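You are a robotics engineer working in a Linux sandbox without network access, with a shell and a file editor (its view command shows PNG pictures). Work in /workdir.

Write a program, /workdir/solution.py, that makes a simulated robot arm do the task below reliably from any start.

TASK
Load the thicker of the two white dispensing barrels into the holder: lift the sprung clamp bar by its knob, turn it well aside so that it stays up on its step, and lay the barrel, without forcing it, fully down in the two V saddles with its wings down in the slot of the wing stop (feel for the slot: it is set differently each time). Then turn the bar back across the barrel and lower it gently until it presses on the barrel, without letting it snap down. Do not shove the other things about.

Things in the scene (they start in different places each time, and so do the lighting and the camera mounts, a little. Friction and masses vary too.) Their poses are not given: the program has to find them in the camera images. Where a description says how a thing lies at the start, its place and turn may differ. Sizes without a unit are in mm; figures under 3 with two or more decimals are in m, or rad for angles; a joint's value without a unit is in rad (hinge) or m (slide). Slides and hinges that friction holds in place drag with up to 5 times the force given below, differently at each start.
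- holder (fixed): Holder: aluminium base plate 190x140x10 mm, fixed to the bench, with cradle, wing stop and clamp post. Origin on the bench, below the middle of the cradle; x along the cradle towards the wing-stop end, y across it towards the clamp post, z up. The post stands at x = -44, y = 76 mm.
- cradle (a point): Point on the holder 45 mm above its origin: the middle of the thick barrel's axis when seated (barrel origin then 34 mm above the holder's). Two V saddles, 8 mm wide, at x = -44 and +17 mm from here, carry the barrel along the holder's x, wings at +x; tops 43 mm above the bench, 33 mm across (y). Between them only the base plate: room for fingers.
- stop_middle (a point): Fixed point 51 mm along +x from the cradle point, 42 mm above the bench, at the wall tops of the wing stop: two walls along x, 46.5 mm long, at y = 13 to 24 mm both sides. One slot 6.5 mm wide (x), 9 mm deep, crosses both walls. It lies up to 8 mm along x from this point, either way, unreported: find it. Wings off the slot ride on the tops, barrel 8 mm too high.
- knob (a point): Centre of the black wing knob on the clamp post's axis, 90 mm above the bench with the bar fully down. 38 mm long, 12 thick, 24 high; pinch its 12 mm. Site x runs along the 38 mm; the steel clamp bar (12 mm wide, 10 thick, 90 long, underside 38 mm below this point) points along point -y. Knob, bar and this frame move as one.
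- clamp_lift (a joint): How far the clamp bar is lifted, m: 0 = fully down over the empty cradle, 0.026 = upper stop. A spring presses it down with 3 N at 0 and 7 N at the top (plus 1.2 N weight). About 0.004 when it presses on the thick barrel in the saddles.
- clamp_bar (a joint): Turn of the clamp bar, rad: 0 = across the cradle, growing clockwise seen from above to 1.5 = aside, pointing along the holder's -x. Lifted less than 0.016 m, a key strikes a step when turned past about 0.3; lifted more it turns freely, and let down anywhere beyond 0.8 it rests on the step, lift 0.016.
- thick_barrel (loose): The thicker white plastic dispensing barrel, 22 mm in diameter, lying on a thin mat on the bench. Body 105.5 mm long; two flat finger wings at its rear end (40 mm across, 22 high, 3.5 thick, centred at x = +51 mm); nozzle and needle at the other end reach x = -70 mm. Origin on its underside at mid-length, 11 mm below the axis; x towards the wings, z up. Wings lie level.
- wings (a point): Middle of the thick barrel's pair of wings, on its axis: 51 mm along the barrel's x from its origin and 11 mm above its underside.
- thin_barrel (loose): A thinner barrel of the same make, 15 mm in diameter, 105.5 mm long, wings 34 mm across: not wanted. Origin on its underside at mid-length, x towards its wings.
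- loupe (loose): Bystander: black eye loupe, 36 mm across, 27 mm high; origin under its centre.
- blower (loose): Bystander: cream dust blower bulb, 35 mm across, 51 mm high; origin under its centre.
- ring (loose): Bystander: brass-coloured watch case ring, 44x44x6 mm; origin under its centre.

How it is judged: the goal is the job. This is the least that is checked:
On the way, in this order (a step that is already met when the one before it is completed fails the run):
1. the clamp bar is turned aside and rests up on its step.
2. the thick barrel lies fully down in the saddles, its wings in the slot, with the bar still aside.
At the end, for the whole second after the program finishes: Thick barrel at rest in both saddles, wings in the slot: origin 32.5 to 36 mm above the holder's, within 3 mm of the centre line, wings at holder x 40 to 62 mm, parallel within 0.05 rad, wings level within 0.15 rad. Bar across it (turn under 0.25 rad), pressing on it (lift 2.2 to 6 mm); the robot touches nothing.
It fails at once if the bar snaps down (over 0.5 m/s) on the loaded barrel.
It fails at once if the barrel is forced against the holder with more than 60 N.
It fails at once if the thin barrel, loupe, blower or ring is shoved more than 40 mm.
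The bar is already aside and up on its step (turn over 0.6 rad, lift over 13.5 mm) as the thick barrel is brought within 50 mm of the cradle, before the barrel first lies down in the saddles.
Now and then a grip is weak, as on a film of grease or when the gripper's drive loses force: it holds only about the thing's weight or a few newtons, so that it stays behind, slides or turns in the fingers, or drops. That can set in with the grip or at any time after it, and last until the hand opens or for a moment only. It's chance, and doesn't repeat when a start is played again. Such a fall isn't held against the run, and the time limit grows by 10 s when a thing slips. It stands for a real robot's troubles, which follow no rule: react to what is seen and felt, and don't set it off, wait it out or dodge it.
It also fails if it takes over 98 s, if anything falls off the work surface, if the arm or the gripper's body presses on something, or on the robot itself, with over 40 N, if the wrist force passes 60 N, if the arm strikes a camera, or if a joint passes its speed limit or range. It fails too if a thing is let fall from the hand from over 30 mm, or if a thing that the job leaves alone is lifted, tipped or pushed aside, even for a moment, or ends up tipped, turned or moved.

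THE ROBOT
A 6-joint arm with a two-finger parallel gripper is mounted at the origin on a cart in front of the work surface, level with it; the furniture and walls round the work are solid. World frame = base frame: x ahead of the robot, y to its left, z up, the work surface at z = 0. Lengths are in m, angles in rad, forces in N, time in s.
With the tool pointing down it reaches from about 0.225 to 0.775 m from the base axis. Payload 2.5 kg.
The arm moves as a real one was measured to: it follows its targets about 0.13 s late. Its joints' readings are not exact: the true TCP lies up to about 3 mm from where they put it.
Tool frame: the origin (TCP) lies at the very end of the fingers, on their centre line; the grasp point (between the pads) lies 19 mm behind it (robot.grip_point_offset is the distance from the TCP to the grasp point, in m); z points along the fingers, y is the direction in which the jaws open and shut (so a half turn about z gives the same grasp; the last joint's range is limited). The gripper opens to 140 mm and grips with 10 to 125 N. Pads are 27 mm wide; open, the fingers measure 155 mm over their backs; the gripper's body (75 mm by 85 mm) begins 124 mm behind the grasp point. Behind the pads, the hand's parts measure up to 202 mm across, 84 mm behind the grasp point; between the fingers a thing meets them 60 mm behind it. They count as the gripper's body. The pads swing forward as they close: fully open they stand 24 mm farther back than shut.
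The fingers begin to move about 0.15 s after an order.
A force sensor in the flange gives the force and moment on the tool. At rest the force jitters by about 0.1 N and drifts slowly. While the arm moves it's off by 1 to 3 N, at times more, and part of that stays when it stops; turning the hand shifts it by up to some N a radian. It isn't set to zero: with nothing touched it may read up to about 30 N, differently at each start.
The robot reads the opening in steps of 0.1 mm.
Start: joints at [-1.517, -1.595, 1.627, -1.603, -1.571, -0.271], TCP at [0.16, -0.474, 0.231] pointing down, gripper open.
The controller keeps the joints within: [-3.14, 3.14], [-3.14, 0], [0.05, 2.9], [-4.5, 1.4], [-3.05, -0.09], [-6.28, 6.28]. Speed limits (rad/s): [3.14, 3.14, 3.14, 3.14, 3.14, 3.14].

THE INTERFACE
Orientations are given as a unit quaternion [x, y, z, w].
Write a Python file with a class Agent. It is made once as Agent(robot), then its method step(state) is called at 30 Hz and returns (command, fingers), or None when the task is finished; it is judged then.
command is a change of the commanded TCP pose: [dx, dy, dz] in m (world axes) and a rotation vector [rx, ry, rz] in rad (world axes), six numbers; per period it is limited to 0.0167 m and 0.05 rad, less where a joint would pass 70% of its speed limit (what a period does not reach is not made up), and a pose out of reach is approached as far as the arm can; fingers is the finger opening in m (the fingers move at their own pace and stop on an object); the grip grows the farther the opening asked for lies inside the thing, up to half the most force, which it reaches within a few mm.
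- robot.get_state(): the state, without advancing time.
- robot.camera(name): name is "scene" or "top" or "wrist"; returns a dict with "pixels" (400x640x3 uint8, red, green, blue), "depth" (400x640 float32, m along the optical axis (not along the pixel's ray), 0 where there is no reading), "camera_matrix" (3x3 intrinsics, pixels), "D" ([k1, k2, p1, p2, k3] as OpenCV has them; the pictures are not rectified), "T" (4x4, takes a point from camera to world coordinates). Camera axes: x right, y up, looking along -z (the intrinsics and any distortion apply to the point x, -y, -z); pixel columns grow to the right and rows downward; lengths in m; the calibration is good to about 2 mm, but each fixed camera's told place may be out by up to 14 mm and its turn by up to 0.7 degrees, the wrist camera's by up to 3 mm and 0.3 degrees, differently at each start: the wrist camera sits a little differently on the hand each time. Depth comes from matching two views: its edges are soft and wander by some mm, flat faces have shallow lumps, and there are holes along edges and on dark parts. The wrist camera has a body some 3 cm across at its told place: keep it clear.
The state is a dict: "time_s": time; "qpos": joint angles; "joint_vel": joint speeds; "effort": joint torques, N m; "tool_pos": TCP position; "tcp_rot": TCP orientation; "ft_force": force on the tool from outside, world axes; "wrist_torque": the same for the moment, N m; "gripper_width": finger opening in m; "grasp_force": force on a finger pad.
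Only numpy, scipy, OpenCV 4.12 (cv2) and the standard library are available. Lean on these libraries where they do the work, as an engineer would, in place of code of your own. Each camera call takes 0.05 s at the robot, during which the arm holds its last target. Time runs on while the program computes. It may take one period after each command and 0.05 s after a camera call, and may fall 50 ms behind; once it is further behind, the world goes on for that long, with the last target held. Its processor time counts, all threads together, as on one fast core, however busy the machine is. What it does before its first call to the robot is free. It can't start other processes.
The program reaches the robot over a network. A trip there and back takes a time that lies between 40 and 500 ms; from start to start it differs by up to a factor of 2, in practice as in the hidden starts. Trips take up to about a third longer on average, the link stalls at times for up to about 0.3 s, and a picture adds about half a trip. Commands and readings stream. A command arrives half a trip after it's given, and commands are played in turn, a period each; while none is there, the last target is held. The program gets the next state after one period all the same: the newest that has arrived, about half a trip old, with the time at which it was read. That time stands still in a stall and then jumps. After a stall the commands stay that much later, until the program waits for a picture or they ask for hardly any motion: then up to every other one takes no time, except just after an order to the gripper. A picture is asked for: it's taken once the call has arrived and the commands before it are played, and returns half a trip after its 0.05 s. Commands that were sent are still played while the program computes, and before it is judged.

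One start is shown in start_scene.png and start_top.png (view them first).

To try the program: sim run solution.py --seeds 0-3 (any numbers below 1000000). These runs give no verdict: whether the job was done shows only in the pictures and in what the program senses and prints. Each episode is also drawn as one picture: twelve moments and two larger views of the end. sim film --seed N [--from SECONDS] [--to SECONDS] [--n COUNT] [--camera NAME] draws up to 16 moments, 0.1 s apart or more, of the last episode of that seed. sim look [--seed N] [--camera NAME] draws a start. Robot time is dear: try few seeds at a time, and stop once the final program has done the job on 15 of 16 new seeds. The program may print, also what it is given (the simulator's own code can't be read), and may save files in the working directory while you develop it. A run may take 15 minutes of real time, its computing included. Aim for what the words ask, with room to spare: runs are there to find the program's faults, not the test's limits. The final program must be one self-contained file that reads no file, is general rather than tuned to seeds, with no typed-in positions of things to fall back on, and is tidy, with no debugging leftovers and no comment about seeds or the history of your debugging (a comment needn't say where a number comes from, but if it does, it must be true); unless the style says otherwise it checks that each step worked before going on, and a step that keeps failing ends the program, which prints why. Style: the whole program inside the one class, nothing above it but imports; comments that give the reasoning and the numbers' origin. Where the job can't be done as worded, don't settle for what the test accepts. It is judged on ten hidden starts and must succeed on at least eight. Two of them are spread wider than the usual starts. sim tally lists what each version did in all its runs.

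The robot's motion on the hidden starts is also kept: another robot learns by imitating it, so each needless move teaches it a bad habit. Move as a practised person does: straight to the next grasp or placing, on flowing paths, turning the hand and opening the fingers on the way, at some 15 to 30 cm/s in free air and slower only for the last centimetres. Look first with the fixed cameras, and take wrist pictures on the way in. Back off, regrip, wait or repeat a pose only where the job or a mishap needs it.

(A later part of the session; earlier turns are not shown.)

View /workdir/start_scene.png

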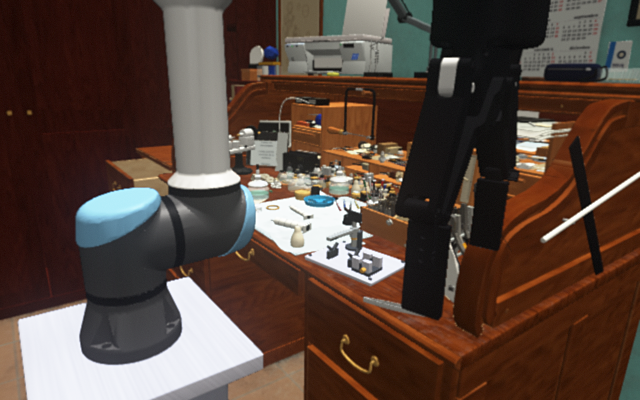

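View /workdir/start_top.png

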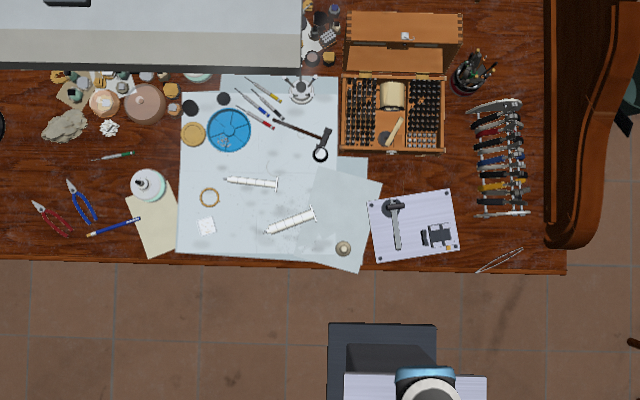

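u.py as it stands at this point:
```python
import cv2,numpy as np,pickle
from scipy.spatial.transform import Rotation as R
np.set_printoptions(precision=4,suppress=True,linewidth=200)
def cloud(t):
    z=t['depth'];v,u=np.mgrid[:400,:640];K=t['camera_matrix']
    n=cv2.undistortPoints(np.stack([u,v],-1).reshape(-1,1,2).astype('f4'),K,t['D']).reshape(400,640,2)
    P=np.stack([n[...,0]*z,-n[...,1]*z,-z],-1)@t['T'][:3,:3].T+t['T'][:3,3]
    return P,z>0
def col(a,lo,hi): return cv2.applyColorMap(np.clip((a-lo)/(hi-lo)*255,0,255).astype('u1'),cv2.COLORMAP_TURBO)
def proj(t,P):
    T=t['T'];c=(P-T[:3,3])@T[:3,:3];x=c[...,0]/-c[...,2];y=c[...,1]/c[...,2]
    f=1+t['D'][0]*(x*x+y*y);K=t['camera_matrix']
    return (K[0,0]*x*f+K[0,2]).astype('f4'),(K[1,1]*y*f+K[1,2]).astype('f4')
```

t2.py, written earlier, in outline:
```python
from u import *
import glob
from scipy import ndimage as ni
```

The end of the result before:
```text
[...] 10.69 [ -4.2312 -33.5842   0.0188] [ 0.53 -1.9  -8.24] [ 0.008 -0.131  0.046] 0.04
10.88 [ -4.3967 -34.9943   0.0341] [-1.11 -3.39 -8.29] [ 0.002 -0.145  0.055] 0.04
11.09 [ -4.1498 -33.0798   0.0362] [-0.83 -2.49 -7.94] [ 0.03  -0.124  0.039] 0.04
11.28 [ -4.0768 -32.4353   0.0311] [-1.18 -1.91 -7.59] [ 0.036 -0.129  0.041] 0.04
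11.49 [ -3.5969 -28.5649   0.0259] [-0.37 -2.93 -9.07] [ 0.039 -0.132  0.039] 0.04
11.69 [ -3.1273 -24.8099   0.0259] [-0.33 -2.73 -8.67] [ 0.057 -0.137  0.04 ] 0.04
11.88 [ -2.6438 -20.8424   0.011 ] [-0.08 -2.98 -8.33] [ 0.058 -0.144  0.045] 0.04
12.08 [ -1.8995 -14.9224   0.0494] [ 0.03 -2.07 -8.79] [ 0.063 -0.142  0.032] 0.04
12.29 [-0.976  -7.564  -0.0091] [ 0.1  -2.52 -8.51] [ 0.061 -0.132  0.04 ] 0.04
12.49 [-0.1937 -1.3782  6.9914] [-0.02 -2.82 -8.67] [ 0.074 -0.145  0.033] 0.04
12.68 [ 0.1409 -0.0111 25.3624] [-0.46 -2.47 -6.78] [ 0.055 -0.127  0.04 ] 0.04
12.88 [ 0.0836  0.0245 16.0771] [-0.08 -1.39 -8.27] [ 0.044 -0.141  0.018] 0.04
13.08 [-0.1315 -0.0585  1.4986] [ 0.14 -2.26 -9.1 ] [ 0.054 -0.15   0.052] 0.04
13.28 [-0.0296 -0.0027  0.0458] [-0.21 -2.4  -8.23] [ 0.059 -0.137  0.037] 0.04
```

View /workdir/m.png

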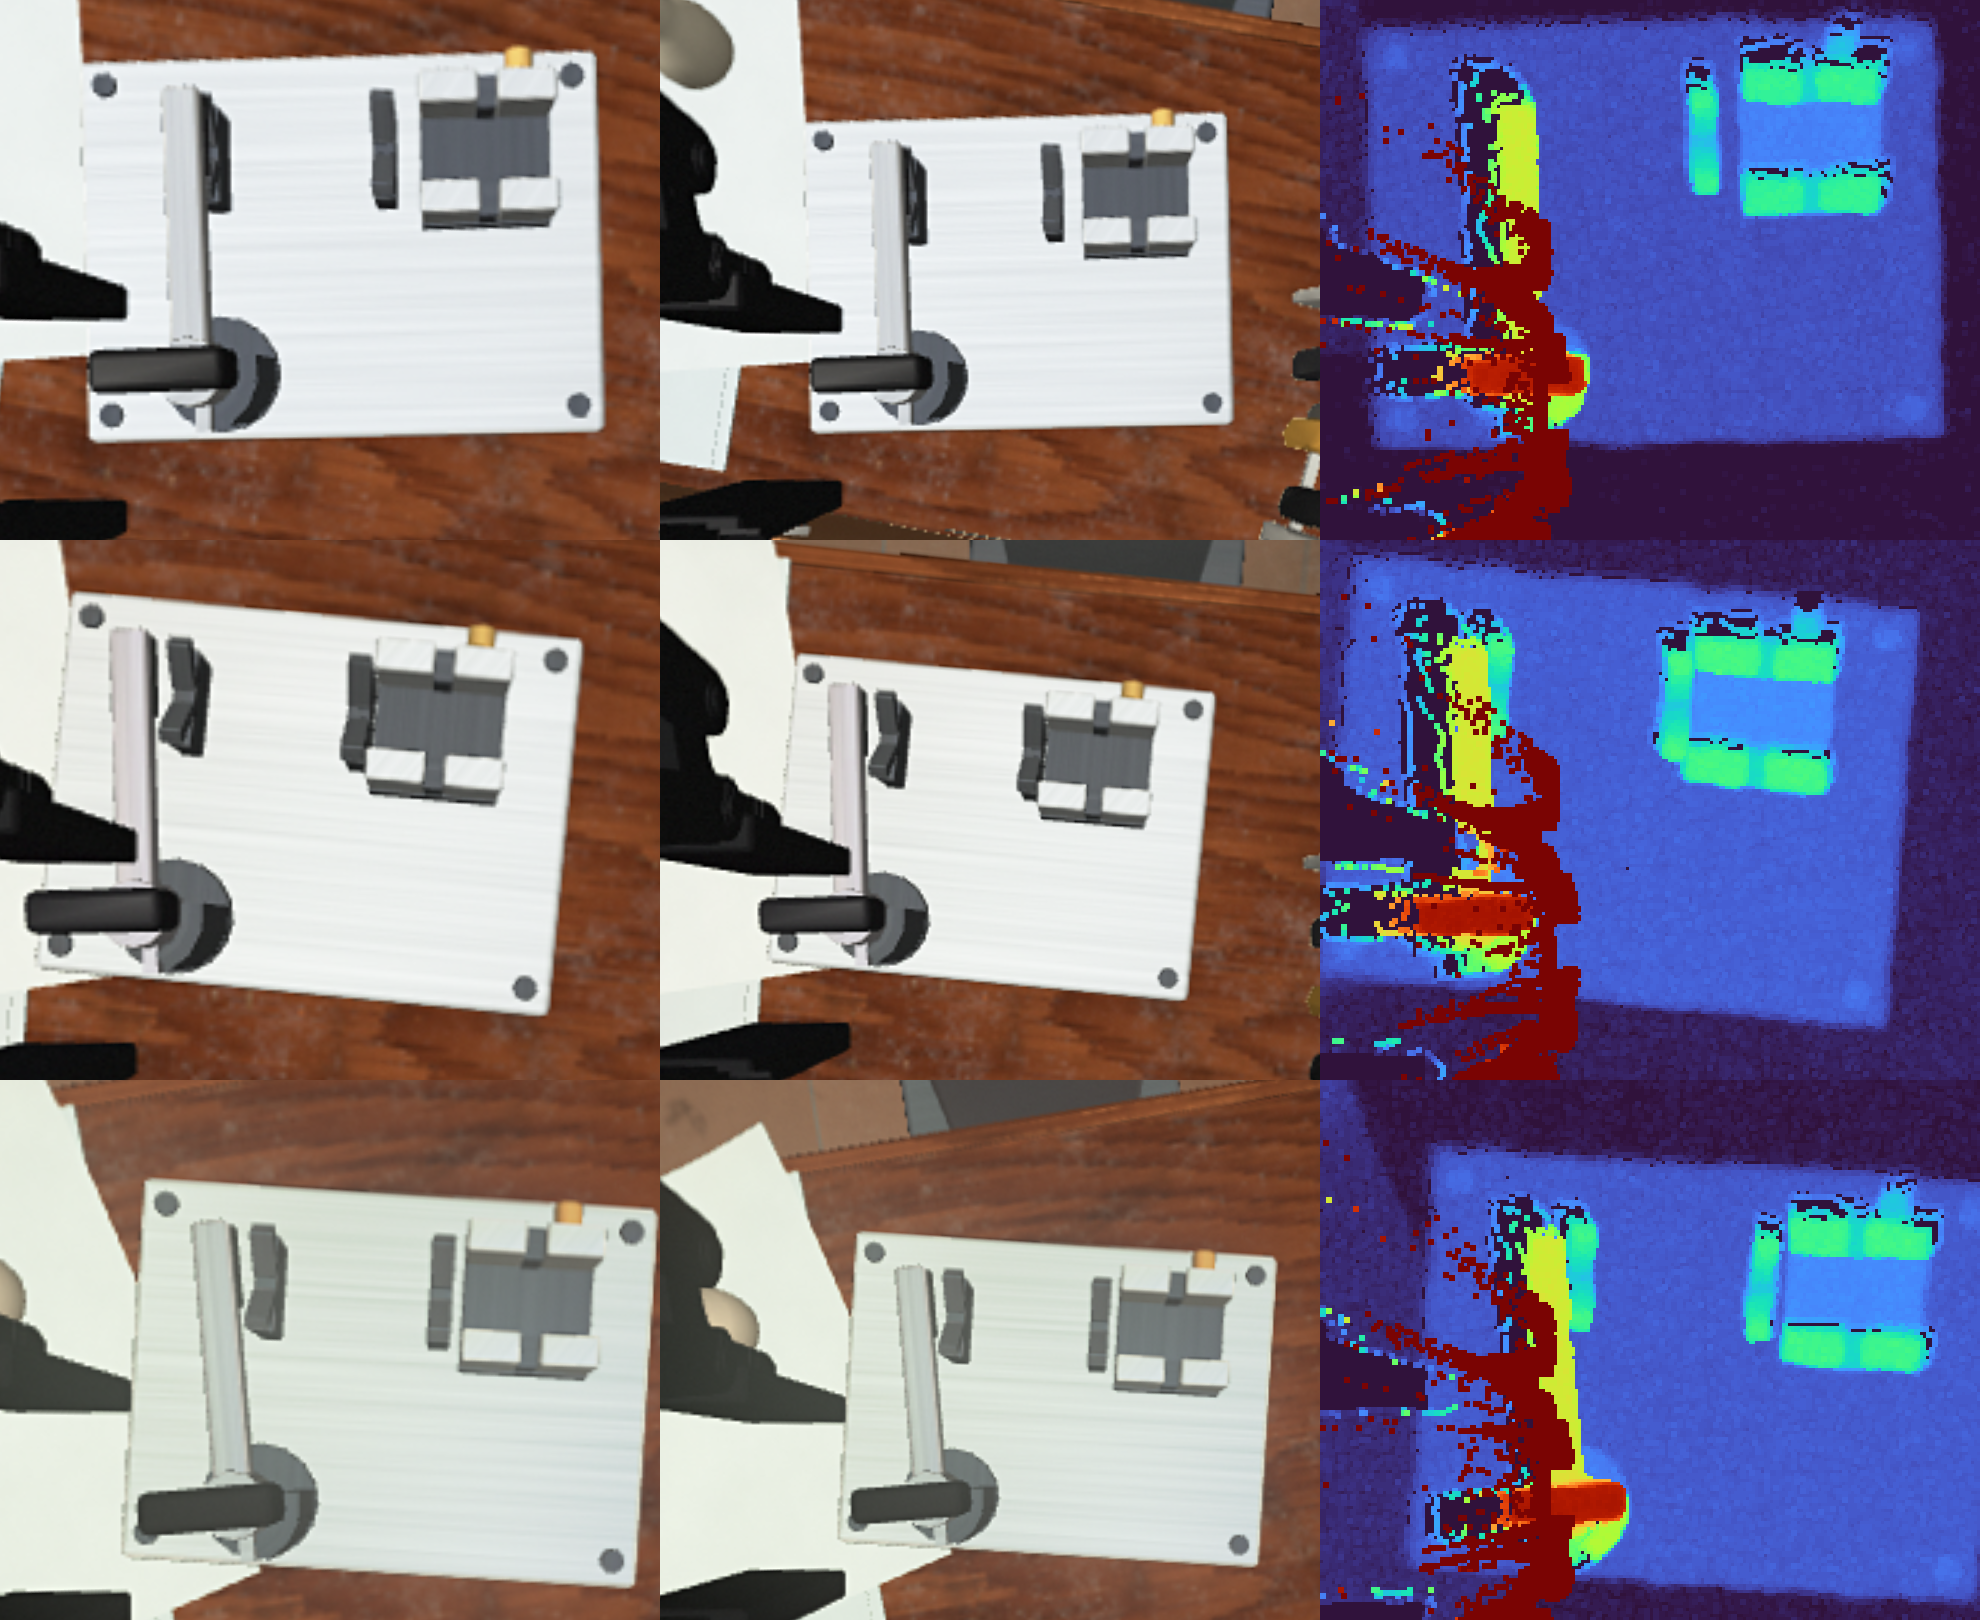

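```bash
cd /workdir; cat > t3.py <<'E'
from u import *
from t2 import ortho
import glob
from scipy import ndimage as ni
def edge(prof,s):
    # first departure from the finger's colour
    d=np.linalg.norm(prof-prof[:5].mean(0),axis=1);i=np.argmax(d>18);top=d[i:i+8].max();j=np.argmax(d>top/2)
    return s[j-1]+(s[j]-s[j-1])*(top/2-d[j-1])/(d[j]-d[j-1])
def calib(w,st):
    Rt=R.from_quat(st['tcp_rot']).as_matrix();px=w['pixels'].astype('f4')
    def samp(X,Y): return cv2.remap(px,*proj(w,np.stack([X,Y,X*0-24],-1)/1e3@Rt.T+st['tool_pos']),1)
    ys=[];xs=[]
    for s in (-1,1):
        y=s*np.arange(77,62,-.2);X,Y=np.meshgrid(np.arange(-7,6,.5),y);ys.append(edge(samp(X,Y).mean(1),y))
        x=np.arange(3,22,.2);Y,X=np.meshgrid(ys[-1]+s*np.arange(2,5,.5),x);xs.append(edge(samp(X,Y).mean(1),x))
    return xs,ys
if __name__=='__main__':
 for f in sorted(glob.glob('d/cap*')):
  d=pickle.load(open(f,'rb'));xs,ys=calib(d['wrist'],d['st']);print(f,np.array(xs),np.mean(ys).round(2),np.diff(ys))
 M=np.array([[85,-60],[-85,-60],[85,60],[-85,60.]]);rows=[]
 for f in sorted(glob.glob('d/ex*')):
  d=pickle.load(open(f,'rb'));x,y,a=d['h'];o=np.array([x,y,0]);xs,ys=calib(d['w0'],d['w0_st']);print(f,np.mean(xs)-13.5,np.mean(ys),np.diff(ys))
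  cen={}
  for n in ('k0','k1','k2','c'):
    t=d[n];P,m=cloud(t);Q=R.from_euler('z',-a).apply(P[m]-o)*1e3
    S=Q[(abs(Q[:,0])<80)&(abs(Q[:,1]-30)<60)];z=10
    for tol in (6,3,1.5): z=np.median(S[abs(S[:,2]-z)<tol,2])
    im=ortho(t,o,a,z+1.5,(-130,130),(-60,130),.25);g=im.mean(2)
    L,N=ni.label(g<.65*np.median(g[300:400,500:600]));cs=[]
    for i,s in enumerate(ni.find_objects(L)):
        A_=(L[s]==i+1).sum()/16
        if 45<A_<66: cs.append(np.array(ni.center_of_mass(L==i+1))[::-1]*.25+[-130,-60])
    pr=[(m_,c) for m_ in M for c in cs if np.linalg.norm(c-m_-[0,30])<32]
    A=np.array([p[0] for p in pr])@[1,1j];B=np.array([p[1] for p in pr])@[1,1j]
    r=((B-B.mean())*np.conj(A-A.mean())).sum()/(abs(A-A.mean())**2).sum();c=B.mean()-r/abs(r)*A.mean()
    cen[n]=c+r/abs(r)*(-44+47j);print(n,len(pr),np.round(c,2),np.angle(r).round(4),abs(r).round(4),z.round(2))
    if n in('k1','c'):
        o2=o+R.from_euler('z',a).apply([c.real,c.imag,0])/1e3
        def grid(zz,xr,yr):
            im=ortho(t,o2,a+np.angle(r),z+zz,xr,yr,.125)
            im[::80]=(0,255,0);im[:,::80]=(0,255,0);return im
        rows.append(grid(32,(0,90),(-60,0)))
        if n=='k1': rows.append(grid(92,(-70,-10),(20,80)))
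  print(' offset from two views',np.round((cen['k2']-cen['k1'])/(np.exp(-1.4j)-1),2).conjugate())
 cv2.imwrite('m.png',np.vstack([np.hstack(rows[i:i+3]) for i in (0,3,6)]))
E
python3 t3.py
```

View /workdir/m.png

```text
d/cap0.pkl [ 9.9243 10.0463] 1.57 [140.9064]
d/cap_115719.pkl [14.625  14.7708] 1.82 [139.4]
d/cap_167120.pkl [11.2753 11.3977] 0.18 [140.9907]
d/cap_214140.pkl [10.5776 10.7049] -1.17 [139.3585]
d/cap_21550.pkl [11.2899 10.7159] 0.06 [140.7708]
d/cap_24447.pkl [ 9.8929 10.0622] 1.6 [139.9914]
d/cap_281988.pkl [11.2628 12.0879] 0.85 [141.3361]
d/cap_285565.pkl [10.5676 11.4097] 1.68 [141.9792]
d/cap_298554.pkl [11.9539 12.0782] 2.22 [140.958]
d/cap_461111.pkl [9.8908 9.8871] 2.22 [139.6104]
d/cap_723969.pkl [13.3352 13.4199] 1.07 [138.617]
d/cap_75082.pkl [10.6073 10.7093] -1.28 [140.7928]
d/ex_24447.pkl -3.522443184961986 1.5985272372130481 [139.9872]
k0 4 (0.85+17.26j) -0.0224 1.0008 8.92
k1 4 (1.03+17.22j) -0.0222 1.0002 9.01
k2 4 (2.25+22.28j) -0.0225 1.0015 8.83
c 2 (0.86+17.16j) -0.022 1.0004 8.83
 offset from two views (-3.63+1.8j)
d/ex_281988.pkl -1.8246825614358126 0.8389514971189271 [141.3349]
k0 3 (-11.21+23.37j) 0.095 0.9981 11.29
k1 3 (-11.21+23.42j) 0.0946 0.9982 11.37
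k2 5 (-15.19+25j) 0.0686 0.9661 11.58
c 2 (-11.61+23j) 0.0947 0.9988 11.52
 offset from two views (-0.25+3.11j)
d/ex_75082.pkl -2.845846531219218 -1.275813119456373 [140.792]
k0 3 (18.22+37.83j) 0.0609 0.998 10.4
k1 3 (18.18+37.92j) 0.0604 0.9979 10.46
k2 4 (21.98+39.52j) 0.0612 0.9993 10.55
c 2 (17.68+37.43j) 0.0605 0.9983 10.52
 offset from two views (-2.81-1.45j)
```

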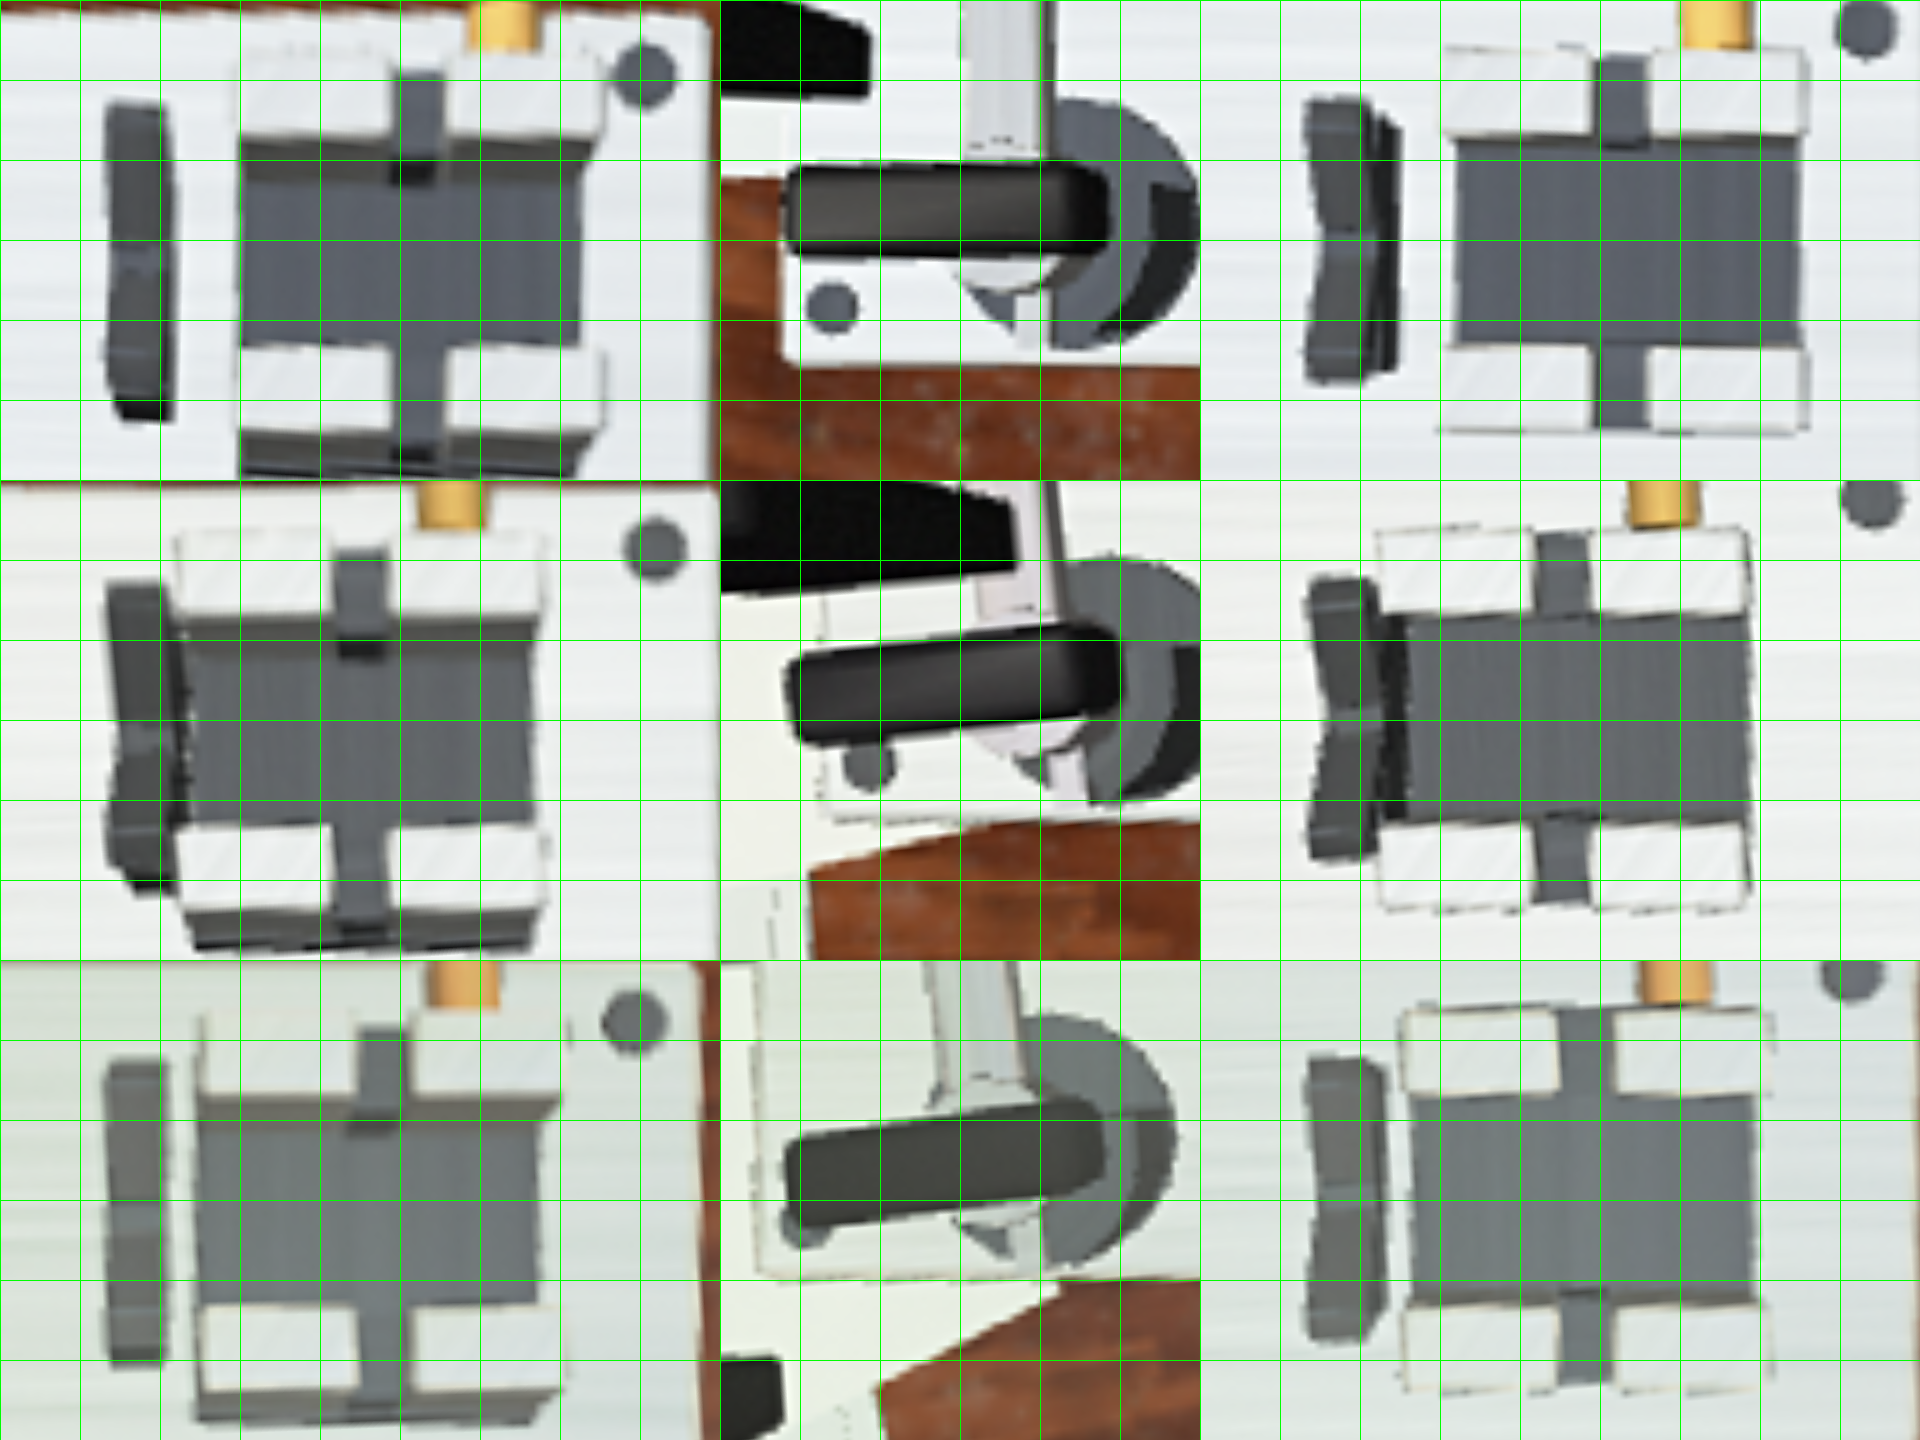

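```bash
cd /workdir; cat > v1.py <<'E'
import itertools

import cv2
import numpy as np
from scipy.optimize import least_squares
from scipy.spatial.transform import Rotation


class Agent:
    DT = 1 / 30
    MM = 1e-3
    SCREWS = np.array([85 - 30j, -85 - 30j, 85 + 90j, -85 + 90j]) * MM
    POST = (-0.044, 0.076)

    def __init__(self, robot):
        self.robot = robot
        self.state = robot.get_state()
        self.pose = self.measured(0.0)
        self.fingers = self.state["gripper_width"]
        self.mount_error = np.zeros(3)
        self.job = self.run()
    def step(self, state):
        self.state = state
        change = next(self.job, None)
        if change is None: return None
        self.pose = self.pose + change
        return np.r_[change[:3], 0, 0, change[3]], self.fingers
    def measured(self, near):
        x = Rotation.from_quat(self.state["tcp_rot"]).apply([1, 0, 0])
        return np.r_[self.state["tool_pos"], self.wrap(np.arctan2(x[1], x[0]), near)]
    @staticmethod
    def wrap(a, near=0.0):
        return near + (a - near + np.pi) % (2 * np.pi) - np.pi
    @staticmethod
    def to_world(frame, p):
        c, s = np.cos(frame[3]), np.sin(frame[3])
        return np.asarray(p) @ np.array([[c, s, 0], [-s, c, 0], [0, 0, 1]]) + frame[:3]
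    @staticmethod
    def to_frame(frame, p):
        c, s = np.cos(frame[3]), np.sin(frame[3])
        return (p - frame[:3]) @ np.array([[c, -s, 0], [s, c, 0], [0, 0, 1]])
    def at(self, frame, x, y, z, turn=0.0):
        return np.r_[self.to_world(frame, [x, y, z]), frame[3] + turn]
    def picture(self, name):
        view = dict(self.robot.camera(name))
        if name == "wrist":
            T = view["T"] = np.array(view["T"])
            T[:3, 3] -= T[:3, :3] @ self.mount_error
        return view
    def cloud(self, view):
        v, u = np.nonzero(view["depth"] > 0); z = view["depth"][v, u]
        n = cv2.undistortPoints(np.c_[u, v].astype("f4")[:, None], view["camera_matrix"], view["D"])[:, 0]
        return np.c_[n[:, 0] * z, -n[:, 1] * z, -z] @ view["T"][:3, :3].T + view["T"][:3, 3]
    def sample(self, view, P):
        T, K = view["T"], view["camera_matrix"]
        c = (P - T[:3, 3]) @ T[:3, :3]
        x, y = -c[..., 0] / c[..., 2], c[..., 1] / c[..., 2]
        f = 1 + view["D"][0] * (x * x + y * y)
        return cv2.remap(view["pixels"], (K[0, 0] * x * f + K[0, 2]).astype("f4"), (K[1, 1] * y * f + K[1, 2]).astype("f4"), cv2.INTER_LINEAR).astype("f4")
    def patch(self, view, frame, xs, ys, z):
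        X, Y = np.meshgrid(xs, ys)
        return self.sample(view, self.to_world(frame, np.dstack([X, Y, np.full_like(X, z)])))
    def calibrate(self, view):
        def edge(prof, s):
            d = np.linalg.norm(prof - prof[:5].mean(0), axis=1); i = np.argmax(d > 18)
            half = d[i:i + 8].max() / 2; j = np.argmax(d > half)
            return np.interp(half, d[j - 1:j + 1], s[j - 1:j + 1])
        xs, ys = [], []
        for s in (-1, 1):
            y = s * np.arange(77, 62, -.2) * self.MM
            ys.append(edge(self.patch(view, self.pose, np.arange(-7, 6, .5) * self.MM, y, .024).mean(1), y))
            x = np.arange(3, 22, .2) * self.MM
            xs.append(edge(self.patch(view, self.pose, x, ys[-1] + s * np.arange(2, 5, .5) * self.MM, .024).mean(0), x))
        cam = self.to_frame(self.pose, view["T"][:3, 3])
        seen = cam + (np.array([np.mean(xs), np.mean(ys), .024]) - cam) * .14 / (ys[1] - ys[0])
        err = self.to_world(self.pose, seen) - self.to_world(self.pose, [.0135, 0, .024])
        self.mount_error = err @ view["T"][:3, :3]
        print('mount', self.mount_error * 1e3)
    def hmap(s,P,x0,x1,y0,y1,res):
        P=P[(P[:,0]>x0)&(P[:,0]<x1)&(P[:,1]>y0)&(P[:,1]<y1)&(abs(P[:,2])<.15)]
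        S=P[::7];A=np.c_[S[:,:2],np.ones(len(S))];c=np.zeros(3)
        for tol in (.03,.015,.008,.004,.003):
            k=abs(S[:,2]-A@c)<tol;c=np.linalg.lstsq(A[k],S[k,2],rcond=None)[0]
        P[:,2]-=P[:,:2]@c[:2]+c[2]
        nx,ny=int((x1-x0)/res)+2,int((y1-y0)/res)+2
        i=((P[:,1]-y0)/res+.5).astype(int)*nx+((P[:,0]-x0)/res+.5).astype(int)
        n=np.bincount(i,minlength=nx*ny).reshape(ny,nx).astype('f4');t=np.bincount(i,np.clip(P[:,2],0,.12),nx*ny).reshape(ny,nx).astype('f4')
        return cv2.GaussianBlur(t,(0,0),.6)/(cv2.GaussianBlur(n,(0,0),.6)+1e-6)
    def match(s,H,res,model,half,yaws):
        n=int(half/res);Y,X=np.mgrid[-n:n+1,-n:n+1]*res*1e3;best=[]
        for a in yaws:
            h,m=model(X*np.cos(a)+Y*np.sin(a),Y*np.cos(a)-X*np.sin(a))
            h=cv2.GaussianBlur(h.astype('f4')/1e3,(0,0),.002/res)
            e=cv2.matchTemplate(H,h,cv2.TM_SQDIFF,mask=m.astype('f4'))/m.sum()
            v,_,l,_=cv2.minMaxLoc(e);best.append((np.sqrt(abs(v))*1e3,(l[0]+n)*res,(l[1]+n)*res,a))
        return min(best)
    def holder_m(s,x,y):
        h=10.*((abs(x)<95)&(abs(y-30)<70))
        h[(abs(x-51)<23)&(abs(y)<24)]=20;h[(abs(x-51)<23)&(abs(abs(y)-18.5)<5.5)]=42
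        h[(abs(x-17)<4)&(abs(y)<16)]=38;h[(abs(x+48)<7)&(abs(y-35)<48)]=45
        return h,(abs(x)<102)&(abs(y-30)<77)
    def barrel_m(s,x,y):
        h=np.where((abs(x)<53)&(abs(y)<11),11+np.sqrt(np.maximum(121-y*y,0)),0)
        h[(abs(x-51)<2)&(abs(y)<20)]=22;h[(x<-52)&(x>-64)&(abs(y)<4)]=15
        return h,(abs(x+3)<70)&(abs(y)<23)
    def fit_holder(self, view, pts, guess):
        q = self.to_frame(guess, pts)
        zs = q[(abs(q[:, 0]) < .08) & (abs(q[:, 1] - .03) < .06), 2]; z = .01
        for tol in (.007, .003, .0015): z = np.median(zs[abs(zs - z) < tol])
        xs, ys = np.arange(-.135, .135, .0005), np.arange(-.08, .14, .0005)
        g = self.patch(view, guess, xs, ys, z + .0015).mean(2)
        n, _, st, cen = cv2.connectedComponentsWithStats((g < .7 * np.median(g[200:280, 230:330])).astype('u1'))
        k = (st[:, 4] > 160) & (st[:, 4] < 290) & (st[:, 2:4].max(1) < 21)
        spots = (cen[k] * .0005 + [xs[0], ys[0]]) @ [1, 1j]
        best = []
        for a, b in itertools.permutations(spots, 2):
            for A, B in itertools.combinations(self.SCREWS, 2):
                r = (b - a) / (B - A); c = a - r * A
                if abs(abs(r) - 1) < .015 and abs(np.angle(r)) < .25 and abs(c) < .05:
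                    d = abs((c + r * self.SCREWS)[:, None] - spots)
                    pairs = [(self.SCREWS[i], spots[j]) for i, j in zip(*np.nonzero(d < .002))]
                    best = max(best, pairs, key=len)
        A, B = np.array(best).T
        yaw = np.angle(np.vdot(A - A.mean(), B - B.mean())); c = B.mean() - np.exp(1j * yaw) * A.mean()
        print('holder', len(best), np.round([c.real * 1e3, c.imag * 1e3, (z - .01) * 1e3, yaw * 1e3], 2))
        return self.at(guess, c.real, c.imag, z - .01, yaw)
    def bar(self, pts):
        q = self.to_frame(self.holder, pts) - [*self.POST, 0]
        r = np.hypot(q[:, 0], q[:, 1]); k = (r > .03) & (r < .07) & (q[:, 2] > .0595) & (q[:, 2] < .09)
        q = q[k]; a = np.arctan2(-q[:, 0], -q[:, 1])
        h, ea, ez = np.histogram2d(a, q[:, 2], [np.arange(-.3, 1.8, .04), np.arange(.059, .091, .001)])
        i, j = np.unravel_index(cv2.blur(h, (3, 5)).argmax(), h.shape)
        k = (abs(a - ea[i] - .02) < .25) & (abs(q[:, 2] - ez[j] - .0005) < .002)
        print('bar', k.sum(), a[k].mean(), np.median(q[k, 2]) - .062)
        return a[k].mean(), np.median(q[k, 2]) - .062
    def slot(self, view):
        xs = np.arange(.036, .066, .0002); ys = np.r_[np.arange(-.02, -.015, .001), np.arange(.015, .021, .001)]
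        g = self.patch(view, self.holder, xs, ys, .042).mean((0, 2))
        w = np.clip((np.percentile(g, 70) - g) / (np.percentile(g, 70) - g.min()) * 2 - .5, 0, 1)
        print('slot', w @ xs / w.sum(), w.sum() * .2)
        return w @ xs / w.sum()
    def fit_barrel(self, pts, f):
        for it, tol in enumerate((.014, .011)):
            q = self.to_frame(f, pts)
            q = q[(abs(q[:, 0]) < .042) & (abs(q[:, 1]) < tol) & (q[:, 2] > .004) & (q[:, 2] < .02)]
            res = lambda p: np.hypot(q[:, 1] - p[0] - p[1] * q[:, 0], q[:, 2] - p[2] - p[3] * q[:, 0]) - .011
            p = least_squares(res, np.zeros(4), loss='soft_l1', f_scale=.0005).x
            f = self.at(f, 0, p[0], p[2], p[1])
        q = self.to_frame(f, pts); q[:, 2] -= p[3] * q[:, 0]
        w = q[(abs(q[:, 0] - .051) < .015) & (abs(abs(q[:, 1]) - .016) < .003) & (q[:, 2] > .004) & (q[:, 2] < .016)]
        f = self.at(f, np.median(w[:, 0]) - .051, 0, 0)
        print('barrel', f, 'pitch', p[3], len(q), len(w), np.median(w[:, 0]))
        return f
    def plan(self, *legs):
        steps = np.zeros((0, 4)); here = self.pose
        for goal, speed, overlap in legs:
            d = goal - here; here = goal
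            n = max(np.linalg.norm(d[:3]) / speed, abs(d[3]) / 1.3) / self.DT
            v = np.convolve(np.ones(int(n) + 1), np.hanning(14 if speed > .1 or abs(d[3]) > .3 else 8)[1:-1])
            start = max(len(steps) - int(overlap / self.DT), 0)
            steps = np.pad(steps, ((0, max(start + len(v) - len(steps), 0)), (0, 0)))
            steps[start:start + len(v)] += np.outer(v / v.sum(), d)
        return steps
    def glide(self, *legs):
        yield from self.plan(*legs)
    def wait(self, T):
        for _ in range(int(T * 30)): yield np.zeros(4)
    def mark(self, s): pass
    def up(self, dz): return self.pose + [0, 0, dz, 0]
    def run(s):
        s.calibrate(s.picture('wrist'))
        H=s.hmap(s.cloud(s.picture('top')),.2,.8,-.25,.65,.003)
        e,x,y,a=s.match(np.minimum(H,.045),.003,s.holder_m,.15,np.radians(np.arange(-180,180,5)));s.holder=np.array([x+.2,y-.25,0,a])
        eb,xb,yb,ab=s.match(H,.003,s.barrel_m,.08,np.radians(np.arange(-180,180,5)));b=np.array([xb+.2,yb-.25,.011,s.wrap(ab,-2.3)])
        s.fingers=.05
        yield from s.glide((s.at(s.holder,-.054,.076,.14),.28,0))
        v=s.picture('wrist');P=s.cloud(v);h0=s.holder;s.holder=s.fit_holder(v,P,s.holder);turn,lift=s.bar(P);slot=s.slot(v)
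        b[:2]+=(s.holder-h0)[:2]
        K=lambda lift,turn:s.at(s.holder,*s.POST,.081+lift,-turn)
        s.fingers=.03
        yield from s.glide((K(.04,turn),.12,0),(K(0,turn),.08,.2));yield from s.wait(.4)
        s.mark('grip')
        for w in (.012,.0115,.011,.0105,.01):
            s.fingers=w;s.mark(w);yield from s.wait(.6)
        s.mark('lift');yield from s.glide((K(.0205,turn),.04,0));yield from s.wait(.5)
        s.mark('turn');yield from s.glide((K(.0205,1.42),.04,0));yield from s.wait(.5)
        s.mark('lower');yield from s.glide((K(.0155,1.42),.005,0));yield from s.wait(.5)
        s.fingers=.036;s.mark('open');yield from s.wait(.6)
        s.bar(s.cloud(s.picture('wrist')))
        g=-.007-(slot-.051)
        yield from s.glide((s.up(.04),.15,0),(s.at(b,g,0,.125),.28,.3),(s.at(b,g,0,.075),.15,.5))
        v=s.picture('wrist');P=s.cloud(v)
        H=s.hmap(P[P[:,2]<.06],b[0]-.12,b[0]+.12,b[1]-.12,b[1]+.12,.002)
        eb,xb,yb,ab=s.match(H,.002,s.barrel_m,.08,b[3]+np.radians(np.arange(-180,180,4)));print(eb,ab-b[3])
        b=s.fit_barrel(P,np.array([b[0]-.12+xb,b[1]-.12+yb,.011,ab]))
        yield from s.glide((s.at(b,g,0,.035),.15,0),(s.at(b,g,0,-.007),.07,.2));yield from s.wait(.3)
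        s.fingers=.020;s.mark('gripb');yield from s.wait(.8)
        s.holder[3]=s.wrap(s.holder[3],-1.57)
        C=lambda z:s.at(s.holder,-.007,0,z)
        yield from s.glide((s.up(.13),.2,0),(C(.135),.28,.5),(C(.095),.15,.3))
        v=s.picture('wrist');P=s.cloud(v);s.holder=s.fit_holder(v,P,s.holder)
        b=s.fit_barrel(P,s.at(s.pose,-g,0,.007));r=s.to_frame(s.pose,b[:3]);print('in hand',r+[g,0,0],b[3]-s.pose[3])
        C=lambda z:s.at(s.holder,slot-.051-r[0],0,z-r[2])
        s.mark('place');yield from s.glide((C(.057),.08,0),(C(.047),.012,.1),(C(.044),.003,0));yield from s.wait(.5)
        s.fingers=.036;s.mark('open');yield from s.wait(.6)
        yield from s.glide((s.up(.105),.2,0),(K(.065,1.42),.2,.3))
        v=s.picture('wrist');P=s.cloud(v);s.holder=s.fit_holder(v,P,s.holder);turn,lift=s.bar(P)
        b=s.fit_barrel(P,s.at(s.holder,slot-.051,0,.045));print('seat',s.to_frame(s.holder,b[:3]),slot-.051)
        yield from s.glide((K(.016,turn),.08,0));yield from s.wait(.3)
        s.fingers=.01;s.mark('grip');yield from s.wait(.8)
        s.mark('lift');yield from s.glide((K(.0205,turn),.03,0));yield from s.wait(.4)
        s.mark('turn');yield from s.glide((K(.0205,0),.04,0));yield from s.wait(.4)
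        s.mark('lower');yield from s.glide((K(.007,0),.025,0),(K(.0035,0),.004,0));yield from s.wait(.5)
        s.fingers=.036;s.mark('open');yield from s.wait(.6)
        s.bar(s.cloud(s.picture('wrist')))
        yield from s.glide((s.up(.05),.15,0))
E
cat > hook.py <<'E'


import pickle, traceback, time
np.set_printoptions(precision=4, suppress=True, linewidth=200)
Base = Agent
class Agent(Base):
    def __init__(self, robot):
        self.L = []; self.PICS = []; self.M = ''
        Base.__init__(self, robot)
        self.ID = int(abs(self.state['ft_force'][0]) * 1e5)
    def mark(self, s): self.M = str(s)
    def picture(self, name):
        v = Base.picture(self, name)
        self.PICS.append(dict(v=v, t=self.state['time_s'], pose=self.pose.copy(), holder=np.copy(getattr(self, 'holder', None))))
        return v
    def step(self, st):
        try: out = Base.step(self, st)
        except Exception:
            print(traceback.format_exc()); out = None
        g = self.job; names = []
        while g is not None and hasattr(g, 'gi_code'):
            names.append(g.gi_code.co_name); g = g.gi_yieldfrom
        self.L.append((st, self.pose.copy(), self.fingers, self.M or '/'.join(names[1:])))
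        if out is None:
            print('id', self.ID)
            pickle.dump(dict(L=self.L, P=self.PICS, holder=getattr(self, 'holder', None)), open('d/r_%d.pkl' % self.ID, 'wb'))
        return out
E
cat > go.sh <<'E'
cat $1 hook.py > dev.py; sim run dev.py --seeds $2
E
cat > lg.py <<'E'
from u import *
import sys
d=pickle.load(open('d/r_%s.pkl'%sys.argv[1],'rb'));t0,t1,k=float(sys.argv[2]),float(sys.argv[3]),int(sys.argv[4]);h=d['holder'];Rh=R.from_euler('z',-h[3])
f=lambda a,n=1:' '.join('%6.*f'%(n,x) for x in a)
for st,p,w,m in d['L'][::k]:
  if t0<=st['time_s']<=t1:
    x=R.from_quat(st['tcp_rot']).apply([1,0,0]);a=(h[3]-np.arctan2(x[1],x[0])+np.pi)%(2*np.pi)-np.pi
    print('%5.2f'%st['time_s'],f(Rh.apply(st['tool_pos']-h[:3])*1e3),'%5.2f'%a,'|',f([(p[2]-h[2])*1e3]),'|',f(Rh.apply(st['ft_force'])),'|',f(Rh.apply(st['wrist_torque']),2),'|',f([w*1e3,st['gripper_width']*1e3,st['grasp_force']]),m)
E
sh go.sh v1.py 2
```

```text
seed 2: ran (37.61 s, 0.55 s of it while the program computed)
  peaks (forces smoothed over 0.04 s; joint_speed as a share of its limit): {'wrist_N': 54.97, 'joint_speed': 0.43}
  printed:
    mount [ 1.5988 -3.4257 -0.8437]
    holder 4 [  2.43 -14.38  -1.04  64.67]
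    bar 425 -0.0026938443742812643 -0.00016569070217187926
    slot 0.05225819449715561 6.759529
    bar 689 1.4044595355762772 0.015804781722971825
    2.7100816937711913 0.06981317007977328
    barrel [ 0.5326  0.3298  0.012  -1.2293] pitch 0.002324392370555374 246962 53 0.052513031242427115
    holder 2 [ 0.04 -0.23 -0.15  0.54]
    barrel [ 0.4911  0.0081  0.1037 -1.77  ] pitch -0.00164073543162164 245370 102 0.05103741847355277
    in hand [ 0.     -0.0002  0.0097] -0.00212322356577066
    holder 3 [-0.03  0.3   0.05 -1.53]
    bar 462 1.4009371727955546 0.01591687026222903
    barrel [ 0.4915  0.0089  0.0435 -1.7723] pitch 0.0012740421931645984 244268 69 0.050186967429912764
    seat [0.0004 0.     0.0447] 0.0012581944971556125
    bar 661 -0.01043602169658867 0.0030488787598957484
    id 24447
seed 2 drawn, picture: /workdir/pics/film_16_2.png
1 run
```

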